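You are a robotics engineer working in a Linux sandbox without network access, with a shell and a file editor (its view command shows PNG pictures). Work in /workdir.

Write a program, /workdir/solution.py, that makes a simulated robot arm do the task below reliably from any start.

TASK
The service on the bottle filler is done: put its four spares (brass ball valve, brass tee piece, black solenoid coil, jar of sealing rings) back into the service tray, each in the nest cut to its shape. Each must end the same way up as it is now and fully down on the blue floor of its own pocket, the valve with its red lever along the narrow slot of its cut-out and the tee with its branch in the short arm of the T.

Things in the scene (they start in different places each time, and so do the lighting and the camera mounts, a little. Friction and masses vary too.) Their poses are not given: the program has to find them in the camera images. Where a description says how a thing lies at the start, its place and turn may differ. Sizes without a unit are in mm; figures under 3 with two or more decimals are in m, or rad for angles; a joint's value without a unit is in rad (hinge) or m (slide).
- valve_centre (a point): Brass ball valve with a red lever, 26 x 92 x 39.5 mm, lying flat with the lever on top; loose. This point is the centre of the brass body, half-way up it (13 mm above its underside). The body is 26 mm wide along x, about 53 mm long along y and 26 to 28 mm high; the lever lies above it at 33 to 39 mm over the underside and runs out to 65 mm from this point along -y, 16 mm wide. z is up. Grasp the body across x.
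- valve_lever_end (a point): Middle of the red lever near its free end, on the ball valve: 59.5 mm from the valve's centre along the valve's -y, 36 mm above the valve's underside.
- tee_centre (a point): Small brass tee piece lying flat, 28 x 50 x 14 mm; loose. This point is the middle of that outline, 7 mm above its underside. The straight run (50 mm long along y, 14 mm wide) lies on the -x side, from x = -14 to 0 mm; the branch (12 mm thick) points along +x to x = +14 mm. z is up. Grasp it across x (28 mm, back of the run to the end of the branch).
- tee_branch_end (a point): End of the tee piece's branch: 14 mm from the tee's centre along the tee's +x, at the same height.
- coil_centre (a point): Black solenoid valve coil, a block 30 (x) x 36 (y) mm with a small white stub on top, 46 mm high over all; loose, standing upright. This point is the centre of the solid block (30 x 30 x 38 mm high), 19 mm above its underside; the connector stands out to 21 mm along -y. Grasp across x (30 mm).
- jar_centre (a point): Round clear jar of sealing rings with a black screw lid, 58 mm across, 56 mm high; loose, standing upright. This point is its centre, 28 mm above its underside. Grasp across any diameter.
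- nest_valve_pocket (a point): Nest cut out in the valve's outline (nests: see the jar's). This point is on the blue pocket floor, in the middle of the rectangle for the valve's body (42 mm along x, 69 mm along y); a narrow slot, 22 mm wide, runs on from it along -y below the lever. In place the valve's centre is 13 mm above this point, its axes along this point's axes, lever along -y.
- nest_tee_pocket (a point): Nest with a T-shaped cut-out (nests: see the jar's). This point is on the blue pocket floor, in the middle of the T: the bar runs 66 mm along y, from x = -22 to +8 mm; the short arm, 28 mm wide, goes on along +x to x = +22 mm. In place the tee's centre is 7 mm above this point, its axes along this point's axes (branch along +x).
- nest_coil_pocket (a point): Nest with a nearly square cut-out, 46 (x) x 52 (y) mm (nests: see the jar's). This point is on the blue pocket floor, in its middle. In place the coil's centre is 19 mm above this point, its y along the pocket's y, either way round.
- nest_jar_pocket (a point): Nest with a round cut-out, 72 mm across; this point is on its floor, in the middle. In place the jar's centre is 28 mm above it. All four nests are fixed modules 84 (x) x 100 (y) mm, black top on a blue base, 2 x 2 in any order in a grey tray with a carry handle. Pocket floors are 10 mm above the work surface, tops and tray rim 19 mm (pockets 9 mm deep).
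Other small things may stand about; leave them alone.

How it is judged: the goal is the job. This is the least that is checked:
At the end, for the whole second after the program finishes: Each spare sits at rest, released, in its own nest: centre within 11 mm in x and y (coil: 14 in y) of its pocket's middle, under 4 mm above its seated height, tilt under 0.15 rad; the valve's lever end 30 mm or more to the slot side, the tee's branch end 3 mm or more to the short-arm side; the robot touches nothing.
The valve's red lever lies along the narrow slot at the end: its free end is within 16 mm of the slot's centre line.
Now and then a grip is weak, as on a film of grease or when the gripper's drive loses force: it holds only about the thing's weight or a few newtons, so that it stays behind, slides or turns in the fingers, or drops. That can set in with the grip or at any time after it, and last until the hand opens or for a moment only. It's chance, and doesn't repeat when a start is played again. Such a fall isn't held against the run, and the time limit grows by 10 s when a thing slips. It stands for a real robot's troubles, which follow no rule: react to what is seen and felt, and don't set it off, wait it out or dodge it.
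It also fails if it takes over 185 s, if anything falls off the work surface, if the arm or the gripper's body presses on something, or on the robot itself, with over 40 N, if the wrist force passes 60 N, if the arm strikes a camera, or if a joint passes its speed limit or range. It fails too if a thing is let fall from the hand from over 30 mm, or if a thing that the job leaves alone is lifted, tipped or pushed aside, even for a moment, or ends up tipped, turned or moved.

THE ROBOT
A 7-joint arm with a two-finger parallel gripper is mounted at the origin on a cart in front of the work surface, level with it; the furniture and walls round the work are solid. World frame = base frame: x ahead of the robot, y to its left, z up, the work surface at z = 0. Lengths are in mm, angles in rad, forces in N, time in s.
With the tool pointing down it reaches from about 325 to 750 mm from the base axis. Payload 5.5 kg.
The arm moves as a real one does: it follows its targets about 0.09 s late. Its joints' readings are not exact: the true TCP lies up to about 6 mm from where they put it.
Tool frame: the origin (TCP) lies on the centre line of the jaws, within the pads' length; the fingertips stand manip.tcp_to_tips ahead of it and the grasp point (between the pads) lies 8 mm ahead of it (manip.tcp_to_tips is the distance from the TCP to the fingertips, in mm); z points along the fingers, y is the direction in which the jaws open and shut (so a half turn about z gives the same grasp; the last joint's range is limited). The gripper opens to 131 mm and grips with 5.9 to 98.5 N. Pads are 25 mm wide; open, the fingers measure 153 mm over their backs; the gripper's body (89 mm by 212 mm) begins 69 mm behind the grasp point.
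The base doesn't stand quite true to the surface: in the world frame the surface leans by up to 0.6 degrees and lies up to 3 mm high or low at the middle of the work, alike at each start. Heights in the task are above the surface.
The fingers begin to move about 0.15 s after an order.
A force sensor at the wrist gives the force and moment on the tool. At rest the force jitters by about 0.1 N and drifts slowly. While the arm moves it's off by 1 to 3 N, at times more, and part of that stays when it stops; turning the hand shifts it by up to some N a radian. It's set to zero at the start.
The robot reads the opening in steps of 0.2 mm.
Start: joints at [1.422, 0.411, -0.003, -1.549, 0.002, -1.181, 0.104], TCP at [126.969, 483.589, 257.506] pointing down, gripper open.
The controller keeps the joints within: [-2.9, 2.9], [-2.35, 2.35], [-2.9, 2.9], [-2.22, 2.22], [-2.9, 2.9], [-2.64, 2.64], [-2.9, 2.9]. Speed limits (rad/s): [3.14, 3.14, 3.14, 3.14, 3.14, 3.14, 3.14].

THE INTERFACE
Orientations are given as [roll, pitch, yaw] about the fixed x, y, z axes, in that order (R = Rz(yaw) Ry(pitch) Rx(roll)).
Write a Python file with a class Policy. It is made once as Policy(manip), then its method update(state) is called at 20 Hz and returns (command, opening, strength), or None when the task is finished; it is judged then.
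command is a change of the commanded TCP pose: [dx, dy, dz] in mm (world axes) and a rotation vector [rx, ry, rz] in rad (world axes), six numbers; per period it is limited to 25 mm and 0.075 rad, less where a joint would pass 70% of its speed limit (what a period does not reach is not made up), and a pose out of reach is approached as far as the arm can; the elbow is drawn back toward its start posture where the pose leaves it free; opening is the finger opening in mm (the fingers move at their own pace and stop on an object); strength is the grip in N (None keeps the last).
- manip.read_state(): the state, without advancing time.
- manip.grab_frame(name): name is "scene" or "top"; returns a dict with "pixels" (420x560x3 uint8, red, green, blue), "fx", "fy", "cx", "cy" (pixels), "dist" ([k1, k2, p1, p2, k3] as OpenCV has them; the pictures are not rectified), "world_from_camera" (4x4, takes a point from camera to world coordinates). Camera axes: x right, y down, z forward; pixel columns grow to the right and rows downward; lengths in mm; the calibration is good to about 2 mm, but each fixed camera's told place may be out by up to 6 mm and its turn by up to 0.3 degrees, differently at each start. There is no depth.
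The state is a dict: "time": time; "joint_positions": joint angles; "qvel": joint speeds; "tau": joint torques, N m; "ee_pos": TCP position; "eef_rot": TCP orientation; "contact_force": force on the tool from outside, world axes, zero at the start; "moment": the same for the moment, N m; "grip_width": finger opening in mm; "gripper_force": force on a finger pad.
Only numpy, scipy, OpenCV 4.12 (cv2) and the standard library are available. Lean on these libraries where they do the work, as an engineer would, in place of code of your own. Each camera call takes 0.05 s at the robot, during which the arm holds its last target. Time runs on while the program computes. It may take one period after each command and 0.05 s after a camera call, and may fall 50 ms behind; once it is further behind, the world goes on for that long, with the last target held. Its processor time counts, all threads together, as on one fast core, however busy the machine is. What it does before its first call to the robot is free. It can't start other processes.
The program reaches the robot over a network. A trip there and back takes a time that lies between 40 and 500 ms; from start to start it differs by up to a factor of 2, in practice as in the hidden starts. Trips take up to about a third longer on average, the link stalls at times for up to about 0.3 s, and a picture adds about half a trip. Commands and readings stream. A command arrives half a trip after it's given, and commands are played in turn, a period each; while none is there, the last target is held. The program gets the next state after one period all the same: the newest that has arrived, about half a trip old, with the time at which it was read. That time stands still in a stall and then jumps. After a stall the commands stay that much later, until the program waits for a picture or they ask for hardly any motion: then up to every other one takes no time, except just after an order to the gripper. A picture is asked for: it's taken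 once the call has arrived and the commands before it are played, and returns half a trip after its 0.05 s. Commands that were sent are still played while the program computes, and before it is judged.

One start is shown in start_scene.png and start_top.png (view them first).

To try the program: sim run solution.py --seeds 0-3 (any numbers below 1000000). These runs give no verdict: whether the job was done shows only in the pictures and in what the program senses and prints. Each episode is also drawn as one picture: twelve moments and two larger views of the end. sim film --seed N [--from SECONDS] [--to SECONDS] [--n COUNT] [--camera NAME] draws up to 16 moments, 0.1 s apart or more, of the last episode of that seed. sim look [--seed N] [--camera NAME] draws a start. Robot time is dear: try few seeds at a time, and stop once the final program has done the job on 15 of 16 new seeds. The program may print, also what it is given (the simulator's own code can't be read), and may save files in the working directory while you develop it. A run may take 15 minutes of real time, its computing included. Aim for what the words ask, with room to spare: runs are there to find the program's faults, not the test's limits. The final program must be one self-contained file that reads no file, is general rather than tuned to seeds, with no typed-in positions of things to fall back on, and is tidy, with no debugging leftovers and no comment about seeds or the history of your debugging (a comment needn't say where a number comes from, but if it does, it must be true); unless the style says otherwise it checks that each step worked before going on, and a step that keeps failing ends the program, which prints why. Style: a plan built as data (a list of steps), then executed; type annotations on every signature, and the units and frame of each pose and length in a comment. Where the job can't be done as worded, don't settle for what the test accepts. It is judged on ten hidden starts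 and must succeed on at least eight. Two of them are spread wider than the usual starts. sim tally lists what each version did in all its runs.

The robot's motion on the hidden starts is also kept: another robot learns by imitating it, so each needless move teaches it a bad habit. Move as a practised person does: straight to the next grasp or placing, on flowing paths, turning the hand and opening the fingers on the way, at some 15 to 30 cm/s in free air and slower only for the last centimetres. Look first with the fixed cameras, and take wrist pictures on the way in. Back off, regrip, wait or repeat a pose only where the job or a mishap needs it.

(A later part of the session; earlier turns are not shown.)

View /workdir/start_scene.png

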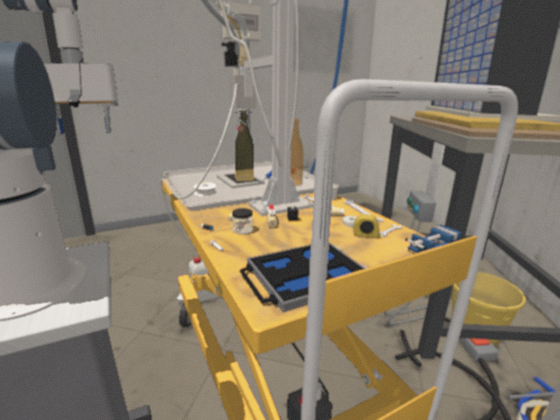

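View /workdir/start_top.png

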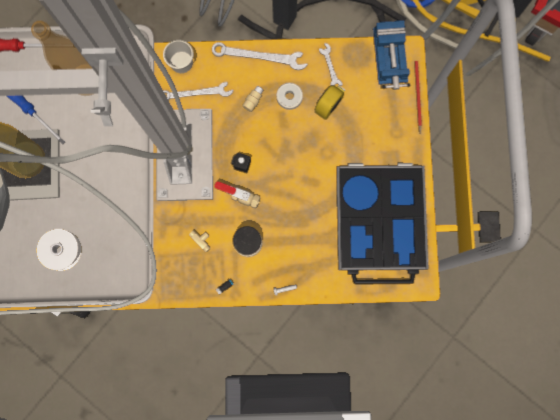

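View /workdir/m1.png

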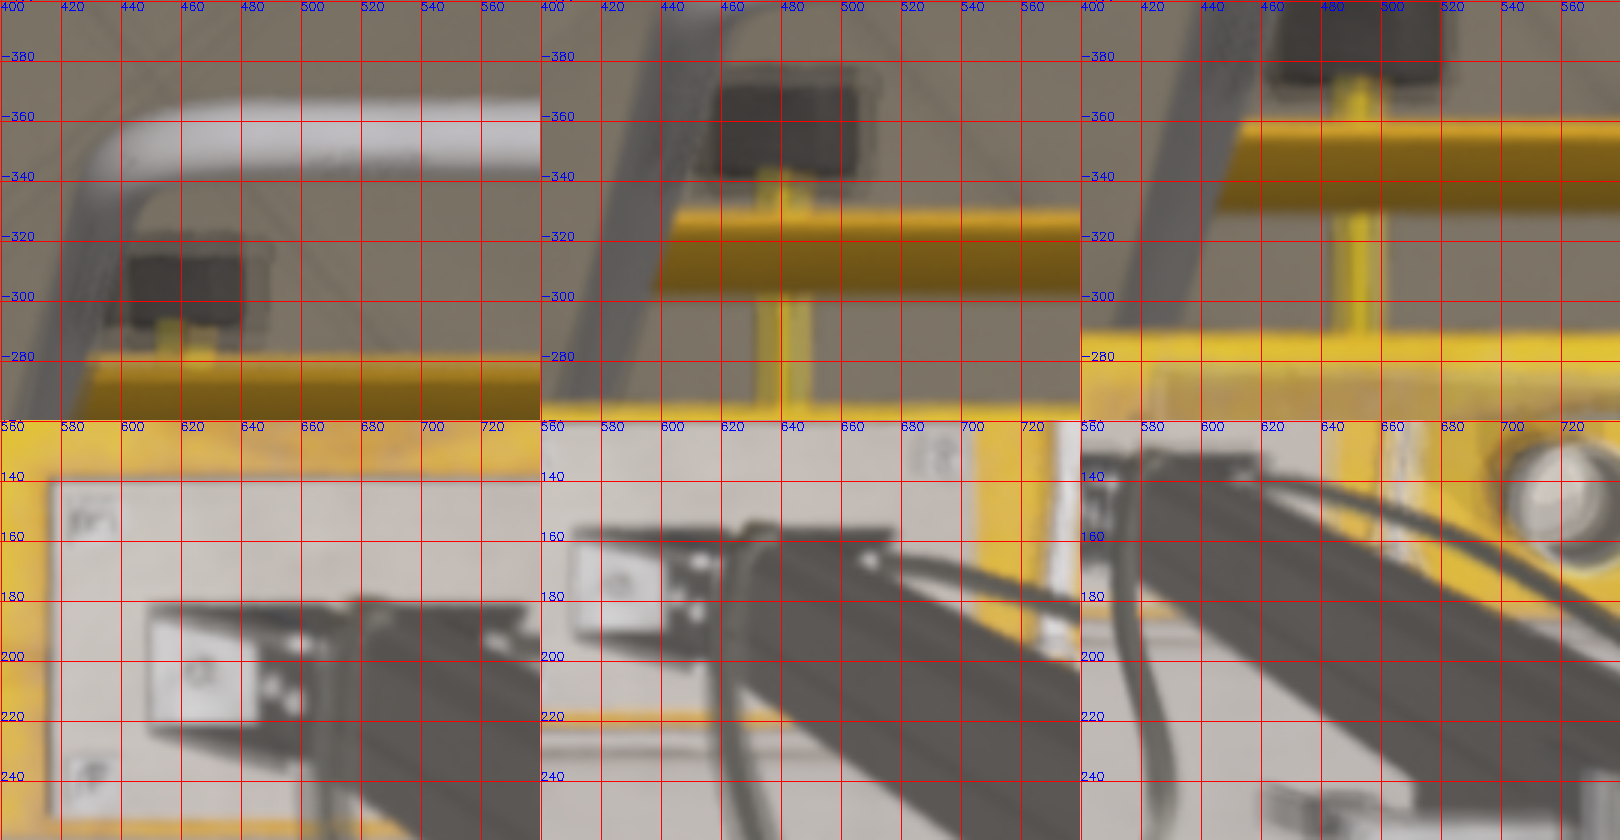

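```bash
cd /workdir; cat > solution.py <<'E'
"""Put the bottle filler's four spares back into their nests in the service tray.

The top camera finds the spares and the pockets. One picture of the hand, taken above the first
spare, ties the camera to the arm. The job is then planned as a list of steps and executed. A step
that fails makes the arm stand clear, look again and plan what is left.

Units are mm, rad, N and s. "World" is the arm's base frame, with z counted from the work surface.
A "hand pose" is [x, y, z, yaw, pitch]: the point midway between the fingertips in the world, and
the tool's orientation [pi, pitch, yaw]. Pitch leans the hand about the line its jaws move along.
"""

from __future__ import annotations

import itertools
from collections import Counter
from collections.abc import Callable, Iterator, Sequence
from dataclasses import dataclass, replace
from typing import Any

import cv2
import numpy as np
from scipy.optimize import least_squares
from scipy.spatial.transform import Rotation

Array = np.ndarray
State = dict[str, Any]
Command = tuple[Array, float, float]  # TCP change (mm, rad, world axes), opening (mm), grip (N)

cv2.setNumThreads(1)

# ------------------------------------------------------------------------------------- the cell

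PERIOD = 0.05  # s
START_TCP = np.array([126.969, 483.589, 257.506])  # mm, base frame: the controller's first target
START_YAW = 1.3148  # rad
JOINT_AXES = np.array([[0, 0, 1], [0, 1, 0], [0, 0, 1], [0, -1, 0], [0, 0, 1], [0, -1, 0], [0, 0, 1]], float)
# mm, from each joint to the next, in the frame of the link between them
LINKS = np.array([[0, 0, 355.4], [0, 119.4, 0], [0, 0, 436.3], [0, -97.7, 0], [0, 0, 349.4], [0, -74.2, 0], [0, 0, 365.2]])
TIPS = 19.0  # mm from the TCP to the fingertips, along the tool's z
PAD_HALF = 12.5  # mm, half a pad's width
BODY_HALF = np.array([28.1, 106.1])  # mm, half the gripper's body along the tool's x and y
BODY_CORNER = 11.2  # mm, radius of the body's corners
BODY_SPAN = (-71.0, -179.0)  # mm, the body's ends along the tool's z, from the TCP
# The surface in the arm's own readings, measured by touch: base z = this . [1, x, y], mm
SURFACE = np.array([0.867, -0.00367, -0.00539])
WORK_AREA = np.array([[370.0, -305.0], [780.0, 275.0]])  # mm, world xy corners of the area searched
POCKET_FLOOR = 10.0  # mm, world z
TRAY_TOP = 19.0  # mm, world z

# Hand poses from which the top camera sees the whole table, the tray, and the hand over bare table
CLEAR_OF_TABLE = np.array([290.0, 205.0, 150.0, 0.0, 0.0])
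CLEAR_OF_TRAY = np.array([420.0, 100.0, 120.0, 0.0, 0.0])
HAND_IN_VIEW = np.array([460.0, 130.0, 100.0, 0.0, 0.0])

SPEED = 280.0  # mm/s in free air
TURN_SPEED = 1.35  # rad/s
GRIP_FORCE = 15.0  # N: low enough that a spare slides in the fingers before the wrist is overloaded
KNOCK_FORCE = 20.0  # N at the wrist that stop a move
TRIES = 4  # setbacks of one kind that end the program


class Setback(Exception):
    """A step did not work; looking again and replanning may mend it."""


class Impossible(Exception):
    """The job cannot go on."""


# ------------------------------------------------------------------------------------- geometry


def box(x0: float, x1: float, y0: float, y1: float) -> Array:
    """Corners of a rectangle, mm."""
    return np.array([[x0, y0], [x1, y0], [x1, y1], [x0, y1]], float)


def disc(radius: float) -> Array:
    """Corners of a polygon that stands in for a circle, mm."""
    angle = (np.arange(32) + 0.5) * np.pi / 16
    return radius * np.stack([np.cos(angle), np.sin(angle)], 1)


def turn(yaw: float) -> Array:
    """The 2x2 rotation by yaw, rad."""
    return np.array([[np.cos(yaw), -np.sin(yaw)], [np.sin(yaw), np.cos(yaw)]])


def wrap(angle: float, period: float = 2 * np.pi) -> float:
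    """The angle, rad, brought within half a period of zero."""
    return (angle + period / 2) % period - period / 2


def unit(vectors: Array) -> Array:
    """The vectors (..., n) scaled to length 1."""
    return vectors / np.linalg.norm(vectors, axis=-1, keepdims=True)


def ramp(value: Array, zero: float, one: float) -> Array:
    """0 at zero, 1 at one, clipped beyond."""
    return np.clip((value - zero) / (one - zero), 0, 1)


def tool_frames(poses: Array) -> tuple[Array, Rotation]:
    """TCP positions (mm, base frame) and tool orientations of hand poses (..., 5)."""
    rotation = Rotation.from_euler("xyz", np.stack(np.broadcast_arrays(np.pi, poses[..., 4], poses[..., 3]), -1))
    tips = poses[..., :3].copy()
    tips[..., 2] += SURFACE[0] + tips[..., :2] @ SURFACE[1:]
    return tips - rotation.apply([0, 0, TIPS]), rotation


@dataclass(frozen=True)
class Prism:
    """An upright convex piece of a thing as the camera sees it, in the thing's own frame."""

    outline: Array  # mm, xy corners
    low: float  # mm above the thing's underside
    high: float  # mm above the thing's underside
    shade: float = 1.0  # pieces of unlike shade show an edge between them


@dataclass(frozen=True)
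class Spot:
    """Where an upright thing is."""

    xy: Array  # mm, world
    yaw: float  # rad, world
    base: float  # mm, world z of its underside
    score: float = 1.0  # how well its edges matched the picture, 0 to 1

    def at(self, points: Array) -> Array:
        """World xy, mm, of points (..., 2), mm in the thing's own frame."""
        return self.xy + points @ turn(self.yaw).T


def block(spot: Spot, corners: Array, height: float, rounding: float = 0.0) -> Array:
    """An obstacle [x, y, yaw, half x, half y, rounding, low z, high z] (mm, rad, world).

    corners bound it in the spot's frame, mm; rounding, mm, is added all round.
    """
    half = np.ptp(corners, axis=0) / 2
    return np.r_[spot.at(corners.min(0) + half), spot.yaw, half, rounding, spot.base, spot.base + height]


def gaps(points: Array, blocks: Array) -> tuple[Array, Array]:
    """Level and upright distance, mm, from world points (..., 3) to each block; negative inside."""
    dx, dy = points[..., 0, None] - blocks[:, 0], points[..., 1, None] - blocks[:, 1]
    cos, sin = np.cos(blocks[:, 2]), np.sin(blocks[:, 2])
    level = corner_distance(abs(dx * cos + dy * sin) - blocks[:, 3], abs(dy * cos - dx * sin) - blocks[:, 4])
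    return level - blocks[:, 5], np.maximum(blocks[:, 6] - points[..., 2, None], points[..., 2, None] - blocks[:, 7])


def corner_distance(a: Array, b: Array) -> Array:
    """Signed distance, mm, to a corner, from the signed distances to its two sides."""
    return np.hypot(np.maximum(a, 0), np.maximum(b, 0)) + np.minimum(np.maximum(a, b), 0)


def intrusion(centres: Array, radii: Array, blocks: Array) -> float:
    """How deep, mm, spheres (world centres (..., n, 3), radii (n), mm) reach into the blocks."""
    return float((radii[:, None] - corner_distance(*gaps(centres, blocks))).max(initial=0))


def fixture(x0: float, x1: float, y0: float, y1: float, z0: float, z1: float) -> Array:
    """A block between bounds in mm, world."""
    return block(Spot(np.zeros(2), 0.0, z0), box(x0, x1, y0, y1), z1 - z0)


# The cell's fixed furniture, for the arm to keep off
FURNITURE = np.array([
    fixture(646, 695, 176, 600, 0, 900),  # filler post and what it carries
    fixture(606, 735, 178, 225, 0, 80),  # its gussets
    block(Spot(np.array([440.0, -354.0]), 0.0, 0.0), box(0, 0, 0, 0), 383, 13),  # upright of the cart's handle
    fixture(440, 860, -367, -341, 356, 384),  # its top bar
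    fixture(440, 840, -361, -352, 0, 97),  # its plate
])
# mm, world: points along the filler's hoses, which are avoided where that costs little
HOSES = np.array([fixture(x - 15, x + 15, y - 10, y + 10, z - 30, z + 30) for x, y, z in [
    (396, 267, 65), (427, 245, 115), (471, 237, 186), (514, 262, 249), (556, 311, 319),
    (572, 227, 484), (579, 206, 430), (600, 225, 348), (615, 195, 268)]])

# ------------------------------------------------------------------------------------- the camera


class View:
    """One picture of the top camera."""

    def __init__(self, frame: dict[str, Any], error: Array) -> None:
        """error is how far, mm in world xy, the camera's told place is out."""
        pose = np.asarray(frame["world_from_camera"], float)
        self.pixels = frame["pixels"].astype(np.float32)
        self.eye = pose[:3, 3] - np.r_[error, 0]  # mm, world
        self.axes = pose[:3, :3]
        self.matrix = np.array([[frame["fx"], 0, frame["cx"]], [0, frame["fy"], frame["cy"]], [0, 0, 1]])
        self.dist = np.asarray(frame["dist"], float)

    def project(self, points: Array) -> Array:
        """Pixels (..., 2) of world points (..., 3), mm."""
        local = (points.reshape(-1, 3) - self.eye) @ self.axes
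        pixels, _ = cv2.projectPoints(local, np.zeros(3), np.zeros(3), self.matrix, self.dist)
        return pixels.reshape(*points.shape[:-1], 2).astype(np.float32)

    def onto(self, points: Array, level: float) -> Array:
        """World xy, mm, at which world points (..., 3) appear on the plane z = level."""
        return self.eye[:2] + (points[..., :2] - self.eye[:2]) * (self.eye[2] - level) / (self.eye[2] - points[..., 2:])

    def plan(self, corner: Array, size: Sequence[int], level: float) -> Array:
        """The plane z = level at 1 px per mm: columns along world x and rows along world y from corner, mm."""
        step = 20  # mm between points that are projected; the rest is interpolated
        x, y = (corner[i] + np.arange(-1, size[i] // step + 2) * step + (step - 1) / 2 for i in (0, 1))
        grid = self.project(np.stack(np.broadcast_arrays(x, y[:, None], level), -1))
        grid = cv2.resize(grid, None, fx=step, fy=step)[step:step + size[1], step:step + size[0]]
        return cv2.remap(self.pixels, grid, None, cv2.INTER_CUBIC, borderMode=cv2.BORDER_REPLICATE).clip(1, 255)

    def work_plan(self, level: float) -> Array:
        """The plan of the whole work area on the plane z = level, mm."""
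        return self.plan(WORK_AREA[0], np.ptp(WORK_AREA, axis=0).astype(int), level)


def sample(image: Array, pixels: Array) -> Array:
    """The image's values at pixels (m, n, 2)."""
    return cv2.remap(image, pixels.astype(np.float32), None, cv2.INTER_LINEAR)


def ring(radius: int, thickness: int = 1) -> Array:
    """A circular kernel, radius in px; filled if thickness is -1."""
    return cv2.circle(np.zeros((2 * radius + 1,) * 2, np.uint8), (radius, radius), radius, 1, thickness)


def coolness(image: Array) -> Array:
    """Blue against red, -1 to 1: much the same in light and shade."""
    return (image[..., 2] - image[..., 0]) / (image[..., 2] + image[..., 0] + 1)


def yellowness(image: Array) -> Array:
    """1 on the bare table, 0 on grey, black and blue things."""
    return ramp(coolness(image), -0.1, -0.25)


def edge_field(image: Array, faint: float) -> Array:
    """Edge directions as doubled angles (2 channels), of about unit length where steeper than faint per px."""
    gx, gy = (np.atleast_3d(cv2.Sobel(image, cv2.CV_32F, dx, 1 - dx, scale=1 / 8)) for dx in (1, 0))
    xx, yy, xy = (gx * gx).sum(2), (gy * gy).sum(2), (gx * gy).sum(2)
    return np.dstack([xx - yy, 2 * xy]) / (cv2.dilate(xx + yy, np.ones((5, 5))) + faint**2)[..., None]


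def model_edges(drawing: Array) -> Array:
    """The edge field of a drawing with shades from 0 to 1, scaled so that a perfect match scores 1."""
    edges = edge_field(cv2.GaussianBlur(drawing, (0, 0), 1.3), 0.08)
    return edges / (edges**2).sum()


def draw(view: View, prisms: Sequence[Prism], spot: Spot, corner: Array, size: Sequence[int], level: float) -> Array:
    """The prisms at spot as View.plan would show them: their shades on a ground of 0."""
    fine = 2
    image = np.zeros((size[1] * fine, size[0] * fine), np.float32)
    for prism in prisms:
        xy = spot.at(prism.outline)
        solid = np.column_stack([np.vstack([xy, xy]), spot.base + np.repeat([prism.low, prism.high], len(xy))])
        pixels = ((view.onto(solid, level) - corner + 0.5) * fine - 0.5) * 16
        cv2.fillConvexPoly(image, cv2.convexHull(pixels.round().astype(np.int32)), prism.shade, shift=4)
    return cv2.resize(image, tuple(size), interpolation=cv2.INTER_AREA)


@dataclass(frozen=True)
class Shape:
    """What a thing looks like from above."""

    prisms: tuple[Prism, ...]
    mark: tuple[float, float, float]  # mm, own frame: the point of it that its colours give away
    tint: Callable[[Array], Array] = np.asarray  # turns a picture into the one whose edges are matched


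def fit(view: View, shape: Shape, seen: Array, base: float, yaws: Array, reach: int = 6) -> Spot:
    """Match a shape's edges to the picture.

    Its mark appears within reach (mm) of the world point seen (mm); its underside is at world
    z = base (mm); its yaw is near one of yaws (rad).
    """
    mark, level = np.array(shape.mark[:2]), base + shape.mark[2]
    anchor = view.onto(seen, level)
    half = int(max(np.linalg.norm(prism.outline - mark, axis=1).max() for prism in shape.prisms)) + 12
    edges = edge_field(shape.tint(view.plan(anchor - half - reach, (2 * (half + reach),) * 2, level)), 2.0)

    def match(yaw: float) -> Spot:
        spot = Spot(anchor - turn(yaw) @ mark, yaw, base)
        model = model_edges(draw(view, shape.prisms, spot, anchor - half, (2 * half,) * 2, level))
        scores = cv2.resize(cv2.matchTemplate(edges, model, cv2.TM_CCORR), None, fx=3, fy=3, interpolation=cv2.INTER_CUBIC)
        _, score, _, shift = cv2.minMaxLoc(scores)
        return Spot(spot.xy + (np.array(shift) - 1) / 3 - reach, wrap(yaw), base, score)

    best = max(map(match, yaws), key=lambda spot: spot.score)
    if len(yaws) == 1 or best.score < 0.35:
        return best
    return max(map(match, best.yaw + np.arange(-4, 5) * 0.02), key=lambda spot: spot.score)


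def patches(mask: Array, least: float, most: float) -> list[Array]:
    """Outlines (mm, world xy) of the patches of least to most mm2 in a mask of the work plan."""
    contours, _ = cv2.findContours(mask.astype(np.uint8), cv2.RETR_LIST, cv2.CHAIN_APPROX_SIMPLE)
    return [(c[:, 0] + WORK_AREA[0]).astype(np.float32) for c in contours if least <= -cv2.contourArea(c, True) <= most]


def centre_and_axis(outline: Array) -> tuple[Array, float]:
    """Centroid (mm) and direction of the long axis (rad) of an outline."""
    m = cv2.moments(outline)
    return np.array([m["m10"], m["m01"]]) / m["m00"], np.arctan2(2 * m["mu11"], m["mu20"] - m["mu02"]) / 2


def peaks(cue: Array, level: float, least: float) -> list[Array]:
    """World points, mm, of the four highest peaks over least in a cue made of the work plan at level."""
    rows, columns = np.nonzero((cue > least) & (cue == cv2.dilate(cue, np.ones((41, 41)))))
    return [np.r_[WORK_AREA[0] + (columns[i], rows[i]), level] for i in np.argsort(-cue[rows, columns])[:4]]


Sightings = Iterator[tuple[Array, Array]]  # a world point (mm) where a mark may be, and the yaws (rad) to try


def sight_valve(view: View) -> Sightings:
    """Red patches of the lever's size."""
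    red, green, _ = cv2.split(view.work_plan(38))
    for centre, axis in map(centre_and_axis, patches((red - green) / (red + green) > 0.38, 400, 1100)):
        yield np.r_[centre, 38], axis + np.array([-np.pi / 2, np.pi / 2])


def sight_tee(view: View) -> Sightings:
    """Slim patches of pale brass."""
    image = view.work_plan(8)
    relief = cv2.morphologyEx(image.min(2), cv2.MORPH_TOPHAT, np.ones((25, 25)))
    brass = ramp(relief, 20, 50) * ramp(coolness(image), -0.04, -0.08) * ramp(image[..., 1] / image[..., 0], 0.65, 0.75)
    for seen in peaks(cv2.GaussianBlur(brass, (0, 0), 9), 8, 0.2):
        yield seen, np.arange(0, 2 * np.pi, 0.17)


def sight_coil(view: View) -> Sightings:
    """White dots with black all round."""
    image = view.work_plan(45)
    contrast = cv2.GaussianBlur(image.min(2), (0, 0), 2) - cv2.dilate(image[..., 0], ring(10))
    for seen in peaks(cv2.GaussianBlur(contrast, (0, 0), 1), 45, 15):
        yield seen, np.arange(0, 2 * np.pi, 0.15)


def sight_jar(view: View) -> Sightings:
    """Plain dark discs of the lid's size."""
    image = view.work_plan(60)
    edges, model = edge_field(image, 2.0), model_edges(np.pad(ring(28, -1), 5).astype(np.float32))
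    roundness = sum(cv2.filter2D(edges[..., i], -1, model[..., i]) for i in (0, 1))
    unlike_lid = np.maximum(ramp(image.max(2), 130, 160), ramp(coolness(image), 0.12, 0.2))
    for seen in peaks(roundness * (cv2.blur(unlike_lid, (35, 35)) < 0.1), 60, 0.25):
        yield seen, np.zeros(1)


def pocket(centroid: tuple[float, float], *outlines: Array) -> Shape:
    """The blue that shows of a pocket's floor; centroid and outlines in mm, in the pocket's frame."""
    return Shape(tuple(Prism(outline, 4, 5) for outline in outlines), (*centroid, 4.5), lambda image: 200 * coolness(image))


# ------------------------------------------------------------------------------------- the spares


@dataclass(frozen=True)
class Spare:
    """A spare and its nest. Lengths are in mm in the spare's own frame, z from its underside."""

    shape: Shape
    sight: Callable[[View], Sightings]
    pocket: Shape
    bulk: Array  # xy corners of the box that holds it
    rounding: float  # added all round that box
    height: float
    width: float  # between the jaws, which close along x
    tips: float  # z of the fingertips when it is held
    lead: float  # the pads bear this far above the fingertips
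    seat: tuple[float, float]  # xy of its origin in the pocket's frame that leaves most room all round
    symmetry: float  # rad: it fits its nest again when turned by this; 0 if round
    lean_cost: float  # s per rad of pitch, for the planner

    def block(self, spot: Spot) -> Array:
        """The spare at spot, as an obstacle."""
        return block(spot, self.bulk, self.height, self.rounding)


SPARES = {
    "valve": Spare(
        Shape((Prism(box(-12, 12, -26.5, 26.5), 10, 20, 0.3), Prism(box(-8, 8, -22, 9), 36, 37, 1.0),
               Prism(box(-8, 8, -65, -22), 35, 38, 0.7)), (0, -43.5, 38)),
        sight_valve, pocket((0, -7), box(-20.5, 20.5, -34, 34), box(-10.5, 10.5, -57, -33)),
        bulk=box(-13, 13, -65, 27), rounding=0, height=39.5, width=26, tips=9, lead=7,
        seat=(0, 0), symmetry=2 * np.pi, lean_cost=4),
    "tee": Spare(
        Shape((Prism(box(-13.5, -0.5, -25, 25), 7, 8), Prism(box(-7, 14, -6, 6), 7, 8)), (-5, 0, 8)),
        sight_tee, pocket((-3.4, 0), box(-21.5, 7.5, -32.3, 32.3), box(7, 21.5, -13.3, 13.3)),
        bulk=box(-14, 14, -25, 25), rounding=0, height=14, width=28, tips=4, lead=10,
        seat=(0, 0), symmetry=2 * np.pi, lean_cost=8),
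    "coil": Spare(
        Shape((Prism(box(-14.7, 14.7, -14.7, 14.7), 0, 38), Prism(box(-10, 10, -21, -14), 6, 30),
               Prism(disc(5.5), 42, 46, 0.0)), (0, 0, 45)),
        sight_coil, pocket((0, 0), box(-22.5, 22.5, -25.3, 25.3)),
        bulk=box(-15, 15, -21, 15), rounding=0, height=46, width=30, tips=18, lead=10,
        seat=(0, 3), symmetry=np.pi, lean_cost=4),
    "jar": Spare(
        Shape((Prism(disc(27.8), 53, 56),), (0, 0, 56)),
        sight_jar, pocket((0, 0), disc(35.3)),
        bulk=box(0, 0, 0, 0), rounding=29, height=56, width=58, tips=28, lead=18,
        seat=(0, 0), symmetry=0, lean_cost=4),
}
GOOD_MATCH = 0.5  # least edge score of a spare that stands as it should


@dataclass(frozen=True)
class Scene:
    """What is where, by the spares' names."""

    nests: dict[str, Spot]
    loose: dict[str, Spot]
    seated: dict[str, Spot]
    clutter: Array  # blocks: small things to leave alone

    def shifted(self, by: Array) -> Scene:
        """The scene moved by a world xy, mm."""
        moved = [{name: replace(spot, xy=spot.xy + by) for name, spot in spots.items()}
                 for spots in (self.nests, self.loose, self.seated)]
        return Scene(*moved, self.clutter + np.pad(by, (0, 6)))

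    def obstacles(self, without: str | None = None) -> Array:
        """Blocks for everything on the table but the spare named."""
        spares = [SPARES[name].block(spot) for name, spot in (self.loose | self.seated).items() if name != without]
        return np.vstack([tray_blocks(self.nests), self.clutter, *spares])


def tray_blocks(nests: dict[str, Spot]) -> Array:
    """The tray and its carry handle, as blocks."""
    yaw = nests["valve"].yaw
    middle = np.mean([nest.xy for nest in nests.values()], 0) - turn(yaw) @ [0, 2.6]  # the valve's pocket is off centre
    tray = Spot(middle, yaw, 0.0)
    return np.array([block(tray, box(-88, 88, -104, 104), TRAY_TOP), block(tray, box(-62, 62, -133, -104), 16)])


def find_nests(view: View) -> dict[str, Spot]:
    """The four pockets, while they are empty."""
    level = (POCKET_FLOOR + TRAY_TOP) / 2
    cool = coolness(view.work_plan(level))
    floor = np.quantile(cool, 0.98)
    core = (cool > floor - 0.05).astype(np.uint8)
    top = np.median(cool[cv2.dilate(core, ring(16, -1)) > cv2.dilate(core, ring(8, -1))])
    blue = [centre_and_axis(outline) for outline in patches(cool > 0.45 * floor + 0.55 * top, 1400, 5000)]
    if len(blue) < len(SPARES):
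        raise Setback("the tray's four pockets are not in sight")
    nests: dict[str, Spot] = {}
    for name, spare in SPARES.items():
        ways = np.array([0, np.pi] if spare.symmetry > np.pi else [0])
        fits = [fit(view, spare.pocket, np.r_[centre, level], POCKET_FLOOR,
                    ways + (nests["valve"].yaw if nests else axis + np.pi / 2)) for centre, axis in blue]
        best = int(np.argmax([spot.score for spot in fits]))
        if fits[best].score < 0.4:
            raise Setback(f"the {name}'s pocket is not in sight")
        nests[name] = fits[best]
        del blue[best]
    return nests


def find_seated(view: View, name: str, nest: Spot) -> Spot | None:
    """The spare, if it is down in its nest the right way round."""
    spare = SPARES[name]
    ways = np.arange(0, 6, spare.symmetry or 6)
    fits = []
    for way in ways:
        wanted = replace(nest, yaw=nest.yaw + way)
        seen = np.r_[wanted.at(np.add(spare.seat, spare.shape.mark[:2])), POCKET_FLOOR + spare.shape.mark[2]]
        yaws = wanted.yaw + (np.array([-0.12, 0, 0.12]) if spare.symmetry else np.zeros(1))
        fits.append((fit(view, spare.shape, seen, POCKET_FLOOR, yaws, reach=12), wanted))
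    spot, wanted = max(fits, key=lambda pair: pair[0].score)
    off = (spot.xy - wanted.at(np.array(spare.seat))) @ turn(nest.yaw)  # mm, pocket's frame
    lever = (spot.at(np.array(spare.shape.mark[:2])) - nest.xy) @ turn(nest.yaw)
    inside = np.linalg.norm(off, np.inf if spare.symmetry else 2) < 8.5 and (name != "valve" or abs(lever[0]) < 10)
    return spot if inside and spot.score > 0.4 else None


def find_loose(view: View, name: str, tray: Array, taken: Sequence[Array]) -> Spot:
    """The spare, upright on the table or on top of the tray (a block), and not inside the blocks taken."""
    spare = SPARES[name]
    best = Spot(np.zeros(2), 0.0, 0.0, 0.0)
    for seen, yaws in spare.sight(view):
        if len(taken) and gaps(seen, np.array(taken))[0].min() < 0:
            continue
        base = TRAY_TOP if gaps(seen, tray[None])[0][0] < 0 else 0.0
        spot = fit(view, spare.shape, seen, base, yaws)
        standing = TRAY_TOP if gaps(np.r_[spot.xy, 0], tray[None])[0][0] < 0 else 0.0
        if standing != base:
            spot = fit(view, spare.shape, seen, standing, yaws)
        best = max(best, spot, key=lambda found: found.score)
    if best.score < GOOD_MATCH:
        raise Setback(f"the {name} is not to be seen standing the right way up")
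    return best


def find_clutter(view: View, known: Array) -> Array:
    """Blocks for the small things on the table that are not among the known blocks."""
    image = view.work_plan(8)
    found = []
    for outline in patches(cv2.morphologyEx(yellowness(image), cv2.MORPH_OPEN, ring(2, -1)) < 0.5, 100, 1200):
        centre, (along, across), degrees = cv2.minAreaRect(outline)
        if max(along, across) < 70 and gaps(np.r_[centre, 0], known)[0].min() > 8:
            corners = box(-along, along, -across, across) / 2
            found.append(block(Spot(np.array(centre), np.radians(degrees), 0.0), corners, min(along, across)))
    return np.array(found).reshape(-1, 8)


def survey(view: View, nests: dict[str, Spot] | None) -> Scene:
    """Everything on the table; the nests are looked for if they are not known yet."""
    seated = {name: spot for name, nest in (nests or {}).items() if (spot := find_seated(view, name, nest))}
    nests = nests or find_nests(view)
    tray = tray_blocks(nests)
    taken = [SPARES[name].block(spot) for name, spot in seated.items()]
    loose = {}
    for name in SPARES:
        if name not in seated:
            loose[name] = find_loose(view, name, tray[0], taken)
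            taken.append(SPARES[name].block(loose[name]))
    return Scene(nests, loose, seated, find_clutter(view, np.vstack([tray, *taken])))


# ------------------------------------------------------------------------------------- the arm


@dataclass(frozen=True)
class Posture:
    """Where the arm's parts are: mm, base frame. Each field may hold many postures (n, 3)."""

    elbow: Array  # upper end of the forearm
    wrist: Array  # where the wrist's axis crosses the tool's
    wrist_axis: Array  # unit vector from there to the forearm's lower end
    tcp: Array
    tool: Rotation

    @property
    def forearm_end(self) -> Array:
        """Lower end of the forearm, mm, base frame."""
        return self.wrist - LINKS[5, 1] * self.wrist_axis


def measured_posture(state: State) -> Posture:
    """The arm's posture from its joints' readings."""
    frame, origins = np.eye(3), [np.zeros(3)]
    for step, link in zip(Rotation.from_rotvec(JOINT_AXES * np.reshape(state["joint_positions"], (7, 1))).as_matrix(), LINKS):
        frame = frame @ step
        origins.append(origins[-1] + frame @ link)
    return Posture(origins[4], origins[6], unit(origins[5] - origins[6]), origins[7], Rotation.from_euler("xyz", state["eef_rot"]))


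def expected_posture(poses: Array, swivel: Array | float = 0.0) -> Posture:
    """The arm's posture at hand poses (..., 5), the elbow swung out of its resting plane by swivel, rad."""
    tcp, tool = tool_frames(poses)
    approach = tool.apply([0, 0, 1])
    wrist = tcp - LINKS[6, 2] * approach
    upper, fore = LINKS[2, 2], LINKS[4, 2]
    axis = unit(np.cross([0, 0, 1], wrist))
    for _ in range(2):
        reach = wrist - LINKS[5, 1] * axis - LINKS[0]
        span = np.linalg.norm(reach, axis=-1, keepdims=True)
        out = reach / span
        left = unit(np.cross([0, 0, 1], out))
        cosine = np.clip((fore**2 + span**2 - upper**2) / (2 * fore * span), -1, 1)
        raised = np.cos(swivel) * np.cross(out, left) + np.sin(swivel) * left
        forearm = cosine * out - np.sqrt(1 - cosine**2) * raised + (LINKS[1, 1] + LINKS[3, 1]) / -span * left
        axis = unit(np.cross(forearm, approach))
    return Posture(wrist - LINKS[5, 1] * axis - fore * forearm, wrist, axis, tcp, tool)


def hand_spheres(poses: Array, opening: float) -> tuple[Array, Array]:
    """Spheres that cover the hand with a margin, at hand poses (n, 5): world centres (n, m, 3) and radii (m), mm."""
    side = opening / 2 + 5.5
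    spheres = np.array(
        [(x, y, z, 8.0) for x in (-7, 7) for y in (-side, side) for z in (-5.5, -22, -45)]  # fingers
        + [(x, y, z, 19.0) for x in (-17, 17) for y in (-95, -70, -35, 35, 70, 95) for z in (-101, -187)]  # body
        + [(0, y, z, 19.0) for y in (-95, 95) for z in (-101, -187)]
        + [(-48, 0, -92, 26.0)])  # camera bracket; all in mm from the fingertips, tool axes
    axes = tool_frames(poses)[1].as_matrix()
    return poses[:, None, :3] + spheres[:, :3] @ axes.transpose(0, 2, 1), spheres[:, 3]


def arm_hazard(poses: Array, opening: float) -> tuple[float, float]:
    """How deep, mm, the robot's margin reaches into the furniture (or beyond its reach), and into the hoses."""
    arm = expected_posture(np.repeat(poses, 2, 0), np.tile([[-0.25], [0.25]], (len(poses), 1)))
    up = -arm.tool.apply([0, 0, 1])
    ahead = np.cross(arm.wrist_axis, up)
    rim = arm.wrist + 128 * arm.wrist_axis
    centres = np.stack([rim + 35 * (np.cos(a) * ahead + np.sin(a) * up) for a in np.arange(8) * np.pi / 4]
                       + [arm.wrist + along * arm.wrist_axis for along in (15, 55, 92)]
                       + [arm.forearm_end + share * (arm.elbow - arm.forearm_end) for share in (0.2, 0.35, 0.5)], 1)
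    robot = [(centres, np.repeat([26.0, 61.0, 68.0], [8, 3, 3])), hand_spheres(poses, opening)]
    span = np.linalg.norm(arm.forearm_end - LINKS[0], axis=1)
    depth = max(span.max() - 770, 362 - span.min(), *(intrusion(*part, FURNITURE) for part in robot))
    return depth, max(intrusion(*part, HOSES) for part in robot)


def arm_mask(view: View, arm: Posture) -> Array:
    """The pixels that the arm and the hand's camera bracket cover, with a margin."""

    def tube(a: Array, b: Array, radius: float) -> Array:
        rim = disc(radius) @ np.linalg.svd((b - a)[None])[2][1:]
        return np.vstack([a + rim, b + rim])

    left = unit(np.cross([0, 0, 1], arm.wrist - arm.elbow))
    solids = [tube(arm.wrist - 28 * arm.wrist_axis, arm.wrist + 145 * arm.wrist_axis, 52),
              tube(arm.elbow, arm.forearm_end, 64), tube(arm.elbow - 45 * left, arm.elbow + 185 * left, 80),
              tube(arm.wrist, arm.tcp + arm.tool.apply([0, 0, BODY_SPAN[1]]), 42),
              arm.tcp + arm.tool.apply(list(itertools.product((-25, -68), (-22, 30), (-50, -180))))]
    mask = np.zeros(view.pixels.shape[:2], np.uint8)
    for solid in solids:
        cv2.fillConvexPoly(mask, cv2.convexHull(view.project(solid).round().astype(np.int32)), 1)
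    return cv2.dilate(mask, ring(4, -1))


def body_outline(view: View, arm: Posture) -> Array:
    """The outline of the gripper's body in the picture, px."""
    rim = disc(BODY_CORNER) + np.sign(disc(1)) * (BODY_HALF - BODY_CORNER)
    solid = np.vstack([np.c_[rim, np.full(len(rim), z)] for z in BODY_SPAN])
    return cv2.convexHull(view.project(arm.tcp + arm.tool.apply(solid)))[:, 0]


def body_edge(view: View, arm: Posture) -> tuple[Array, Array]:
    """Points (px) along that outline which the arm does not hide, and their outward normals."""
    corners = body_outline(view, arm)
    sides = np.roll(corners, -1, 0) - corners
    starts = np.r_[0, np.linalg.norm(sides, axis=1).cumsum()]
    along = np.arange(0, starts[-1], 1.5)
    side = np.searchsorted(starts, along, "right") - 1
    tangents = unit(sides[side])
    points = corners[side] + tangents * (along - starts[side])[:, None]
    shown = sample(arm_mask(view, arm), points[None])[0] == 0
    return points[shown], tangents[shown] @ [[0, -1], [1, 0]]


def firmness(normals: Array) -> float:
    """How many edge points, in effect, fix a shift in its least well fixed direction."""
    return float(np.linalg.eigvalsh(normals.T @ normals)[0])


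def hand_would_show(view: View, pose: Array) -> bool:
    """Whether the gripper at the hand pose would stand out against the table in this picture."""
    points, normals = body_edge(view, expected_posture(pose))
    if len(points) == 0:
        return False
    behind = points[:, None] + np.array([-4, 0, 4, 8])[:, None] * normals[:, None]
    return firmness(normals[sample(yellowness(view.pixels), behind).min(1) > 0.9]) > 11


def camera_error(view: View, arm: Posture) -> Array:
    """How far, mm in world xy, the picture shows the gripper's body from where the arm has it."""
    points, normals = body_edge(view, arm)
    if firmness(normals) < 6:
        raise Setback("the hand is hidden from the camera")
    table = yellowness(view.pixels)
    shifts = np.array(list(itertools.product(range(-11, 12), repeat=2)))[:, None]  # px
    contrast = sample(table, points + shifts + 1.5 * normals) - sample(table, points + shifts - 1.5 * normals)
    coarse = shifts[contrast.sum(1).argmax(), 0]

    steps = np.arange(-3.5, 3.6, 0.25)  # px across the edge
    across = (points + coarse)[:, None] + steps[:, None] * normals[:, None]
    shades = sample(table, across)
    clean = (shades[:, :3].max(1) < 0.1) & (shades[:, -3:].min(1) > 0.9)
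    normals = normals[clean]
    if firmness(normals) < 6:
        raise Setback("the hand does not stand out against the table")
    warmth = sample(view.pixels[..., 0] - view.pixels[..., 2], across[clean])
    outside = ramp(warmth, warmth[:, :3].mean(1, keepdims=True), warmth[:, -3:].mean(1, keepdims=True))
    edge = steps[-1] + 0.125 - 0.25 * outside.sum(1)
    fine = least_squares(lambda shift: normals @ shift - edge, np.zeros(2), loss="soft_l1", f_scale=0.3)
    if np.median(abs(fine.fun)) > 0.5:
        raise Setback("the hand's outline does not match")

    middle = arm.tcp + arm.tool.apply([0, 0, np.mean(BODY_SPAN)])
    moved = view.project(middle + np.array([[0, 0, 0], [10, 0, 0], [0, 10, 0]]))
    return np.linalg.solve((moved[1:] - moved[0]).T / 10, coarse + fine.x)


def in_sight(view: View, arm: Posture, nest: Spot) -> bool:
    """Whether the robot leaves the nest and what stands in it uncovered."""
    mask = cv2.fillConvexPoly(arm_mask(view, arm), body_outline(view, arm).round().astype(np.int32), 1)
    rim = nest.at(disc(55))
    return not sample(mask, view.project(np.stack([np.c_[rim, np.full(len(rim), z)] for z in (TRAY_TOP, 60)]))).any()


# ------------------------------------------------------------------------------------- the plan


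@dataclass(frozen=True)
class Move:
    """Rise, cross over and come down, blended into one sweep."""

    goal: Array  # hand pose
    cruise: float  # mm, world z that the fingertips keep above while crossing
    slack: float  # mm below cruise at which the crossing may begin and end
    bow: float  # mm by which the path bends to the left of the straight line
    opening: float  # mm between the fingers on arrival
    holding: str | None = None


@dataclass(frozen=True)
class Calibrate:
    """Measure the camera's error on the hand; then the job can be planned, beginning with first."""

    first: str | None


@dataclass(frozen=True)
class Grip:
    """Close on a spare, and meanwhile check the spares already put back."""

    name: str


@dataclass(frozen=True)
class Release:
    """Let go of a spare that is in its nest."""

    name: str
    spot: Spot
    opening: float  # mm


@dataclass(frozen=True)
class Survey:
    """Find everything afresh and plan from there."""


@dataclass(frozen=True)
class Inspect:
    """Check that all four spares are seated."""


Step = Move | Calibrate | Grip | Release | Survey | Inspect


@dataclass(frozen=True)
class Transfer:
    """One way to bring a spare to its nest."""

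    steps: tuple[Move, Grip, Move, Release]
    cost: float  # s, with penalties
    urge: float  # s: the part of the cost that depends on which spare goes next


def crossing(start: Array, goal: Array, bow: float, shares: Array) -> Array:
    """Hand poses at shares (0 to 1) of the way between two hand poses, bent to the left by bow, mm."""
    poses = start + shares[:, None] * (goal - start)
    chord = goal[:2] - start[:2]
    poses[:, :2] += np.outer(4 * shares * (1 - shares), bow * chord[::-1] * [-1, 1] / max(np.linalg.norm(chord), 1))
    return poses


def crossing_time(start: Array, goal: Array, bow: float = 0.0) -> float:
    """Time, s, between two hand poses at full speed."""
    return max(np.hypot(np.linalg.norm(goal[:2] - start[:2]), 3 * bow) / SPEED, np.linalg.norm(goal[3:] - start[3:]) / TURN_SPEED)


def easing(steady: float, blend: float) -> Array:
    """Progress, 0 to 1 each period, of a motion that takes steady (s) at full speed, smoothed over blend (s)."""
    speed = np.convolve(np.ones(max(1, int(np.ceil(steady / PERIOD)))), np.hanning(round(blend / PERIOD) + 2)[1:-1])
    return np.r_[0, speed.cumsum() / speed.sum()]


def trajectory(start: Array, move: Move) -> tuple[Array, int]:
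    """The hand pose in each period of a move, and the period in which the crossing gets going."""
    first, last = start.copy(), move.goal.copy()
    first[2], last[2] = max(start[2], move.cruise), max(move.goal[2], move.cruise)
    up, down = first[2] - start[2], last[2] - move.goal[2]
    rise = up * easing(up / 220, 0.35)
    fall = down * easing(down / 200, 0.75 if move.holding else 0.55)
    over = easing(max(crossing_time(first, last, move.bow), abs(last[2] - first[2]) / SPEED), 0.5)
    swept = over * (np.linalg.norm(last[:2] - first[:2]) + 50 * np.linalg.norm(last[3:] - first[3:]))  # mm at the fingers
    leaves, arrives = np.sum(swept <= 2.5) - 1, np.sum(swept < swept[-1] - 2.0)
    cross_at = max(0, np.sum(rise < up - move.slack) - leaves)
    fall_at = max(0, cross_at + arrives - np.sum(fall <= move.slack) + 1)
    ticks = np.arange(1, max(len(rise), cross_at + len(over), fall_at + len(fall)))
    poses = crossing(first, last, move.bow, over.take(ticks - cross_at, mode="clip"))
    poses[:, 2] += rise.take(ticks, mode="clip") - up - fall.take(ticks - fall_at, mode="clip")
    return poses, int(cross_at + leaves)


def hazard_cost(poses: Array, opening: float) -> float:
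    """Penalty, s, for coming near the furniture or the hoses at hand poses (n, 5)."""
    furniture, hoses = arm_hazard(poses, opening)
    return 3.0 * furniture + min(0.03 * hoses, 0.6)


def plan_move(start: Array, goal: Array, opening: float, obstacles: Array, holding: str | None = None,
              load: Array | None = None) -> tuple[Move, float]:
    """The best move between two hand poses over the obstacles (blocks), and its penalty, s.

    load is the underside of the spare held: points (n, 3), mm from the fingertips in axes that turn with the hand's yaw.
    """
    clearance = 22.0 if holding else 28.0  # mm over whatever is crossed
    shares = np.linspace(0, 1, 3 + int(crossing_time(start, goal) / 0.12))
    best: tuple[Move, float] | None = None
    for bow in (0, -45, 45, -90, 90):
        cost = abs(bow) * 0.005
        if best and cost >= best[1]:
            break
        poses = crossing(start, goal, bow, shares) * [1, 1, 0, 1, 1]
        centres, radii = hand_spheres(poses, opening)
        lowest = centres[..., 2] - radii + 2.5
        if holding:
            carried = poses[:, None, :3] + load @ Rotation.from_euler("z", poses[:, 3]).as_matrix().transpose(0, 2, 1)
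            centres, lowest = np.hstack([centres, carried]), np.hstack([lowest, carried[..., 2]])
            radii = np.r_[radii, np.full(len(load), SPARES[holding].rounding)]
        crossed = gaps(centres, obstacles)[0] < radii[:, None] + 12
        cruise = clearance + (np.where(crossed, obstacles[:, 7], 0).max(2) - lowest).max()
        if holding:
            cost += 0.025 * max(0, cruise + load[0, 2] - clearance - TRAY_TOP)  # a spare that slips should not fall far
        poses[:, 2] = np.interp(shares, [0, 1], [max(start[2], cruise), max(goal[2], cruise)])
        cost += hazard_cost(poses[1:], opening)
        if not best or cost < best[1]:
            best = Move(goal, cruise, clearance - 10, bow, opening, holding), cost
    return best


def within_turn(yaw: float, xy: Array) -> bool:
    """Whether the last joint, helped by the elbow, gives the hand this yaw (rad) at world xy (mm)."""
    return abs(yaw - np.arctan2(xy[1], xy[0]) - 0.09) < np.pi + 0.05


def holding_pose(spare: Spare, spot: Spot, yaw: float, pitch: float, tips: float) -> Array:
    """The hand pose, at yaw and pitch (rad), that holds the spare at spot with the fingertips tips (mm) above its underside."""
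    return np.r_[spot.xy - turn(yaw)[:, 0] * spare.lead * np.tan(pitch), spot.base + tips, yaw, pitch]


def grasp_options(start: Array, spare: Spare, spot: Spot, nest: Spot) -> Iterator[tuple[float, float]]:
    """Pairs of hand yaws, rad, for taking the spare and for putting it down."""
    if spare.symmetry:
        takes = spot.yaw + np.pi / 2 + np.pi * np.arange(-3, 3)
        turns = wrap(nest.yaw - spot.yaw, spare.symmetry) + spare.symmetry * np.arange(-1, 2)
    else:
        takes, turns = start[3] + np.arange(-7, 8) * 0.4, np.array([0, -0.7, 0.7])
    for take, by in itertools.product(takes, turns):
        if within_turn(take, spot.xy) and within_turn(take + by, nest.xy):
            yield take, take + by


def plan_transfer(start: Array, scene: Scene, name: str, shows: Callable[[Array], bool] | None = None) -> Transfer:
    """The cheapest way from the hand pose start to bring one spare to its nest.

    If shows is given, grasps are preferred above which it holds for the hand pose.
    """
    spare, spot, nest = SPARES[name], scene.loose[name], scene.nests[name]
    everything, others = scene.obstacles(), scene.obstacles(without=name)
    options = []
    for (take, put), pitch in itertools.product(grasp_options(start, spare, spot, nest), np.arange(-6, 7) * 0.08):
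        strain = sum(max(0, abs(yaw - np.arctan2(at.xy[1], at.xy[0])) - 2.0) for yaw, at in ((take, spot), (put, nest)))
        reach = crossing_time(start, np.r_[spot.xy, 0, take, pitch])
        carry = crossing_time(np.r_[spot.xy, 0, take, 0], np.r_[nest.xy, 0, put, 0])
        fixed = carry + 0.3 * abs(put - take) + 0.7 * strain + spare.lean_cost * abs(pitch)
        options.append((fixed + reach + 0.3 * abs(take - start[3]), fixed, take, put, pitch))

    best: Transfer | None = None
    for cost, fixed, take, put, pitch in sorted(options):
        limit = best.cost if best else np.inf
        if cost >= limit:
            break
        corner = PAD_HALF * abs(np.sin(pitch))  # mm by which a leaning fingertip's corner hangs lower
        tips = max(spare.tips, corner + 2.5)
        pick = holding_pose(spare, spot, take, pitch, tips)
        cost += hazard_cost(pick[None], spare.width)
        if cost >= limit:
            continue
        seat = replace(nest, yaw=spot.yaw + put - take)
        seat = replace(seat, xy=seat.at(np.array(spare.seat)))
        place = holding_pose(spare, seat, put, pitch, tips)
        place[2] = max(place[2] + 0.7, TRAY_TOP + 1.2 + corner)  # the fingers are too thick to enter the pocket
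        crowding, opening = min(
            (0.5 * intrusion(*hand_spheres(pick[None], spare.width + 2 * gap), others[spot.base < others[:, 7]]) + price,
             spare.width + 2 * gap) for gap, price in ((8, 0.0), (6, 0.3), (4, 0.9)))
        cost += crowding + hazard_cost(place[None], spare.width)
        cost += 0.5 * intrusion(*hand_spheres(place[None], spare.width + 12), others[1:])
        if cost >= limit:
            continue
        underside = spot.at(np.vstack([spare.bulk, (spare.bulk + np.roll(spare.bulk, 1, 0)) / 2]))
        load = np.c_[(underside - pick[:2]) @ turn(take), np.full(len(underside), -tips)]
        approach, approach_cost = plan_move(start, pick, opening, everything)
        carry, carry_cost = plan_move(pick, place, spare.width, others, name, load)
        cost += approach_cost + carry_cost
        if shows and cost < limit and not shows(hover(approach).goal):
            cost += 3.0
        if cost < limit:
            steps = approach, Grip(name), carry, Release(name, seat, spare.width + 12)
            best = Transfer(steps, cost, cost - fixed + 0.004 * nest.xy[1])  # far nests first: they lie behind the others
    if best is None:
        raise Impossible(f"the hand cannot turn the {name} to suit its nest")
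    return best


def hover(approach: Move) -> Move:
    """The approach, cut short above its goal."""
    return replace(approach, goal=np.r_[approach.goal[:2], approach.cruise, approach.goal[3:]])


def plan_calibration(start: Array, scene: Scene, view: View) -> list[Step]:
    """Go to above the spare that is best taken first, and look at the hand there."""
    transfers = {name: plan_transfer(start, scene, name, lambda pose: hand_would_show(view, pose)) for name in scene.loose}
    first = min(transfers, key=lambda name: transfers[name].urge)
    return [hover(transfers[first].steps[0]), Calibrate(first)]


def plan_job(start: Array, scene: Scene, first: str | None = None) -> list[Step]:
    """All steps from the hand pose start to the end of the job."""
    steps: list[Step] = []
    while scene.loose:
        names = [first] if first in scene.loose else scene.loose
        transfer = min((plan_transfer(start, scene, name) for name in names), key=lambda option: option.urge)
        approach, grip, carry, release = transfer.steps
        if arm_hazard(np.array([approach.goal, carry.goal]), approach.opening)[0] > 8:
            raise Impossible(f"the {grip.name} cannot be moved without striking the furniture")
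        steps += transfer.steps
        start = carry.goal
        loose = {name: spot for name, spot in scene.loose.items() if name != grip.name}
        scene = replace(scene, loose=loose, seated=scene.seated | {grip.name: release.spot})
    if not steps:
        return []
    away = np.r_[CLEAR_OF_TRAY[:3], np.clip(start[3], -2.4, 2.8), 0]
    return steps + [plan_move(start, away, release.opening, scene.obstacles())[0], Inspect()]


def plan_retreat(start: Array, goal: Array, opening: float) -> Move:
    """A move to the hand pose goal, or its half-turned twin, high over whatever may lie on the table."""
    goal = goal.copy()
    goal[3] = min((yaw for yaw in goal[3] + np.pi * np.arange(-1, 2) if abs(yaw - np.arctan2(goal[1], goal[0])) < 2.7),
                  key=lambda yaw: abs(yaw - start[3]))
    anything = fixture(*WORK_AREA.T.ravel(), 0, TRAY_TOP + max(spare.height for spare in SPARES.values()))
    return plan_move(start, goal, opening, anything[None])[0]


# ------------------------------------------------------------------------------------- execution


class Policy:
    """Executes the plan, one command each period."""

    def __init__(self, manip: Any) -> None:
        self.manip = manip
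        self.state: State = {}
        self.pose = np.r_[START_TCP, START_YAW, 0.0]  # hand pose last commanded
        self.pose[2] -= TIPS + SURFACE @ np.r_[1, START_TCP[:2]]
        self.opening = 131.0  # mm, last commanded
        self.error = np.zeros(2)  # mm, world xy: the top camera's error
        self.calibrated = False
        self.scene: Scene | None = None
        self.unchecked: set[str] = set()  # spares put back but not yet seen seated
        self.held_width = 0.0  # mm, as gripped
        self.plan: list[Step] = [Survey()]
        self.commands = self.run()

    def update(self, state: State) -> Command | None:
        """The next command, or None when the program has ended."""
        self.state = state
        return next(self.commands, None)

    def run(self) -> Iterator[Command]:
        """Work through the plan; after a setback, stand clear, look again and replan."""
        actions = {Move: self.move, Calibrate: self.calibrate, Grip: self.grip, Release: self.release,
                   Survey: self.survey, Inspect: self.inspect}
        setbacks: Counter[str] = Counter()
        try:
            while self.plan:
                step = self.plan.pop(0)
                try:
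                    yield from actions[type(step)](step)
                except Setback as setback:
                    print(f"{self.state['time']:.1f} s: {setback}")
                    setbacks[str(setback)] += 1
                    if setbacks[str(setback)] >= TRIES:
                        raise Impossible(f"{setback}, {TRIES} times over") from setback
                    self.plan = self.recovery(step)
            print(f"{self.state['time']:.1f} s: all four spares are seen seated in their nests")
        except Impossible as reason:
            print(f"Stopped: {reason}")

    def recovery(self, failed: Step) -> list[Step]:
        """The steps that follow a failed one."""
        if isinstance(failed, Survey):
            return [Survey()]
        if isinstance(failed, Calibrate):
            return [plan_retreat(self.pose, HAND_IN_VIEW, self.opening), Calibrate(None)]
        return [plan_retreat(self.pose, CLEAR_OF_TABLE, self.opening), Survey()]

    def command(self, pose: Array) -> Command:
        """The command that takes the target to the hand pose."""
        (old, new), tool = tool_frames(np.array([self.pose, pose]))
        self.pose = pose.copy()
        return np.r_[new - old, (tool[1] * tool[0].inv()).as_rotvec()], self.opening, GRIP_FORCE

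    def wait(self, done: Callable[[], bool], patience: float) -> Iterator[Command]:
        """Hold still until done, or for patience, s."""
        for _ in range(round(patience / PERIOD)):
            if done():
                return
            yield self.command(self.pose)

    def look(self) -> View:
        """A picture from the top camera, with the state brought up to date."""
        view = View(self.manip.grab_frame("top"), self.error)
        self.state = self.manip.read_state()
        return view

    def resync(self) -> None:
        """With the hand at rest in free air: adopt its measured pose if the controller has dropped part of a move."""
        tcp, _ = tool_frames(self.pose)
        _, pitch, yaw = self.state["eef_rot"]
        miss = np.r_[self.state["ee_pos"] - tcp, wrap(yaw - self.pose[3]), pitch - self.pose[4]]
        if np.linalg.norm(miss[:3]) > 2.0 or np.linalg.norm(miss[3:]) > 0.02:
            self.pose = self.pose + miss

    def move(self, step: Move) -> Iterator[Command]:
        """Make a move, watching the wrist force and the grip."""
        poses, crossing_at = trajectory(self.pose, step)
        felt = np.linalg.norm(self.state["contact_force"]) > KNOCK_FORCE
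        for tick, pose in enumerate(poses):
            if not step.holding and tick >= crossing_at:
                self.opening = step.opening
            trouble = None
            if step.holding and not self.holds():
                trouble = f"the {step.holding} slipped from the fingers"
            elif not felt and np.linalg.norm(self.state["contact_force"]) > KNOCK_FORCE:
                trouble = "the hand met something"
            if trouble:
                yield from self.brake(poses[tick:])
                if step.holding:
                    yield from self.let_go(SPARES[step.holding].width + 16)
                raise Setback(trouble)
            yield self.command(pose)

    def brake(self, ahead: Array) -> Iterator[Command]:
        """Stop within a few periods, coming no lower on the way to the hand poses ahead."""
        stride = ahead[0] - self.pose
        stride[2] = max(stride[2], 0)
        for share in (0.6, 0.3, 0.1):
            yield self.command(self.pose + share * stride)

    def holds(self) -> bool:
        """Whether the fingers are still about as far apart as when they gripped."""
        return self.state["grip_width"] > self.held_width - 5

    def let_go(self, opening: float) -> Iterator[Command]:
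        """Open the fingers to opening, mm, and wait until they have begun to part."""
        width = self.state["grip_width"]
        self.opening = opening
        yield self.command(self.pose)
        yield from self.wait(lambda: self.state["grip_width"] > min(width + 2, opening - 2), 2.5)

    def survey(self, _: Survey) -> Iterator[Command]:
        """Find the spares and plan on."""
        view = self.look()
        self.scene = survey(view, self.scene.nests if self.scene else None)
        self.unchecked.clear()
        if self.calibrated:
            self.resync()
            self.plan = plan_job(self.pose, self.scene)
        else:
            self.plan = plan_calibration(self.pose, self.scene, view)
        yield self.command(self.pose)

    def calibrate(self, step: Calibrate) -> Iterator[Command]:
        """Tie the camera to the arm and plan the job."""
        yield self.command(self.pose)
        view = self.look()
        self.resync()
        self.error = camera_error(view, measured_posture(self.state))
        self.calibrated = True
        self.scene = self.scene.shifted(-self.error)
        self.plan = plan_job(self.pose, self.scene, step.first)

    def grip(self, step: Grip) -> Iterator[Command]:
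        """Close the fingers and check that the spare is between them."""
        spare, wide = SPARES[step.name], self.opening
        self.opening = 0.0
        yield self.command(self.pose)
        astray = self.astray(self.look()) if self.unchecked else []
        widths: list[float] = []

        def stopped() -> bool:
            widths.append(self.state["grip_width"])
            pressing = self.state["gripper_force"] > 0.5 * GRIP_FORCE
            return widths[-1] < wide - 1.5 and (pressing or (len(widths) > 10 and np.ptp(widths[-10:]) < 0.5))

        yield from self.wait(stopped, 2.5)
        self.held_width = self.state["grip_width"]
        if astray or not -4 < self.held_width - spare.width < 7:
            yield from self.let_go(wide)
            raise Setback(f"the {astray[0]} is not in its nest" if astray else f"the {step.name} is not squarely in the fingers")

    def release(self, step: Release) -> Iterator[Command]:
        """Open the fingers and check that the spare was still between them."""
        self.opening = step.opening
        kept = True

        def parted() -> bool:
            nonlocal kept
            kept = kept and self.holds()
            return self.state["grip_width"] > self.held_width + 2

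        yield from self.wait(parted, 2.5)
        if not parted():
            raise Setback("the fingers did not open")
        if not kept:
            raise Setback(f"the {step.name} slipped from the fingers")
        self.unchecked.add(step.name)

    def astray(self, view: View) -> list[str]:
        """Those unchecked spares that the picture shows not to be seated; the ones it shows seated are ticked off."""
        arm, nests = measured_posture(self.state), self.scene.nests
        shown = [name for name in sorted(self.unchecked) if in_sight(view, arm, nests[name])]
        self.unchecked.difference_update(shown)
        return [name for name in shown if not find_seated(view, name, nests[name])]

    def inspect(self, _: Inspect) -> Iterator[Command]:
        """Check all four nests."""
        yield self.command(self.pose)
        view = self.look()
        for name, nest in self.scene.nests.items():
            if not find_seated(view, name, nest):
                raise Setback(f"the {name} is not in its nest")
E
cat > dev/tp.py <<'E'
import sys,pickle,time;sys.path.insert(0,'.')
from solution import *
np.set_printoptions(precision=2,suppress=True,linewidth=220)
L=pickle.load(open('data/looks.pkl','rb'))
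for s,f in enumerate(L):
  if len(sys.argv)>1 and str(s) not in sys.argv: continue
  try:
    p=Policy(None);t=time.process_time();v=View(f,np.array([5.,0]));sc=survey(v,None);t1=time.process_time()
    pl=plan_calibration(p.pose,sc,v);t2=time.process_time();T=len(trajectory(p.pose,pl[0])[0]);pose=pl[0].goal
    job=plan_job(pose,sc,pl[1].first);t3=time.process_time()
    out=[]
    for st in job:
        if isinstance(st,Move):
            tr=trajectory(pose,st)[0];T+=len(tr);pose=st.goal;h=arm_hazard(tr,st.opening)
            out.append((f"{st.holding} " if st.holding else '')+f"y{st.goal[3]:.1f}"+(f" P{st.goal[4]:.2f}" if st.goal[4] and st.holding else '')+(f" c{st.cruise:.0f}" if st.holding else f" o{st.opening:.0f}")+(f" b{st.bow}" if st.bow else '')+(f" HAZ{h[0]:.0f}" if h[0]>0 else '')+(' h' if h[1]>14 else ''))
    print(s,f'{t1-t:.2f} {t2-t1:.2f} {t3-t2:.2f} T{T*.05:.1f}',f"n{min(n.score for n in sc.nests.values()):.2f} s{min(n.score for n in sc.loose.values()):.2f}",len(sc.clutter),hand_would_show(v,pl[0].goal),pl[0].bow,'|'.join(out))
  except (Setback,Impossible) as e: print(s,'FAIL',e)
E
python3 dev/tp.py
```

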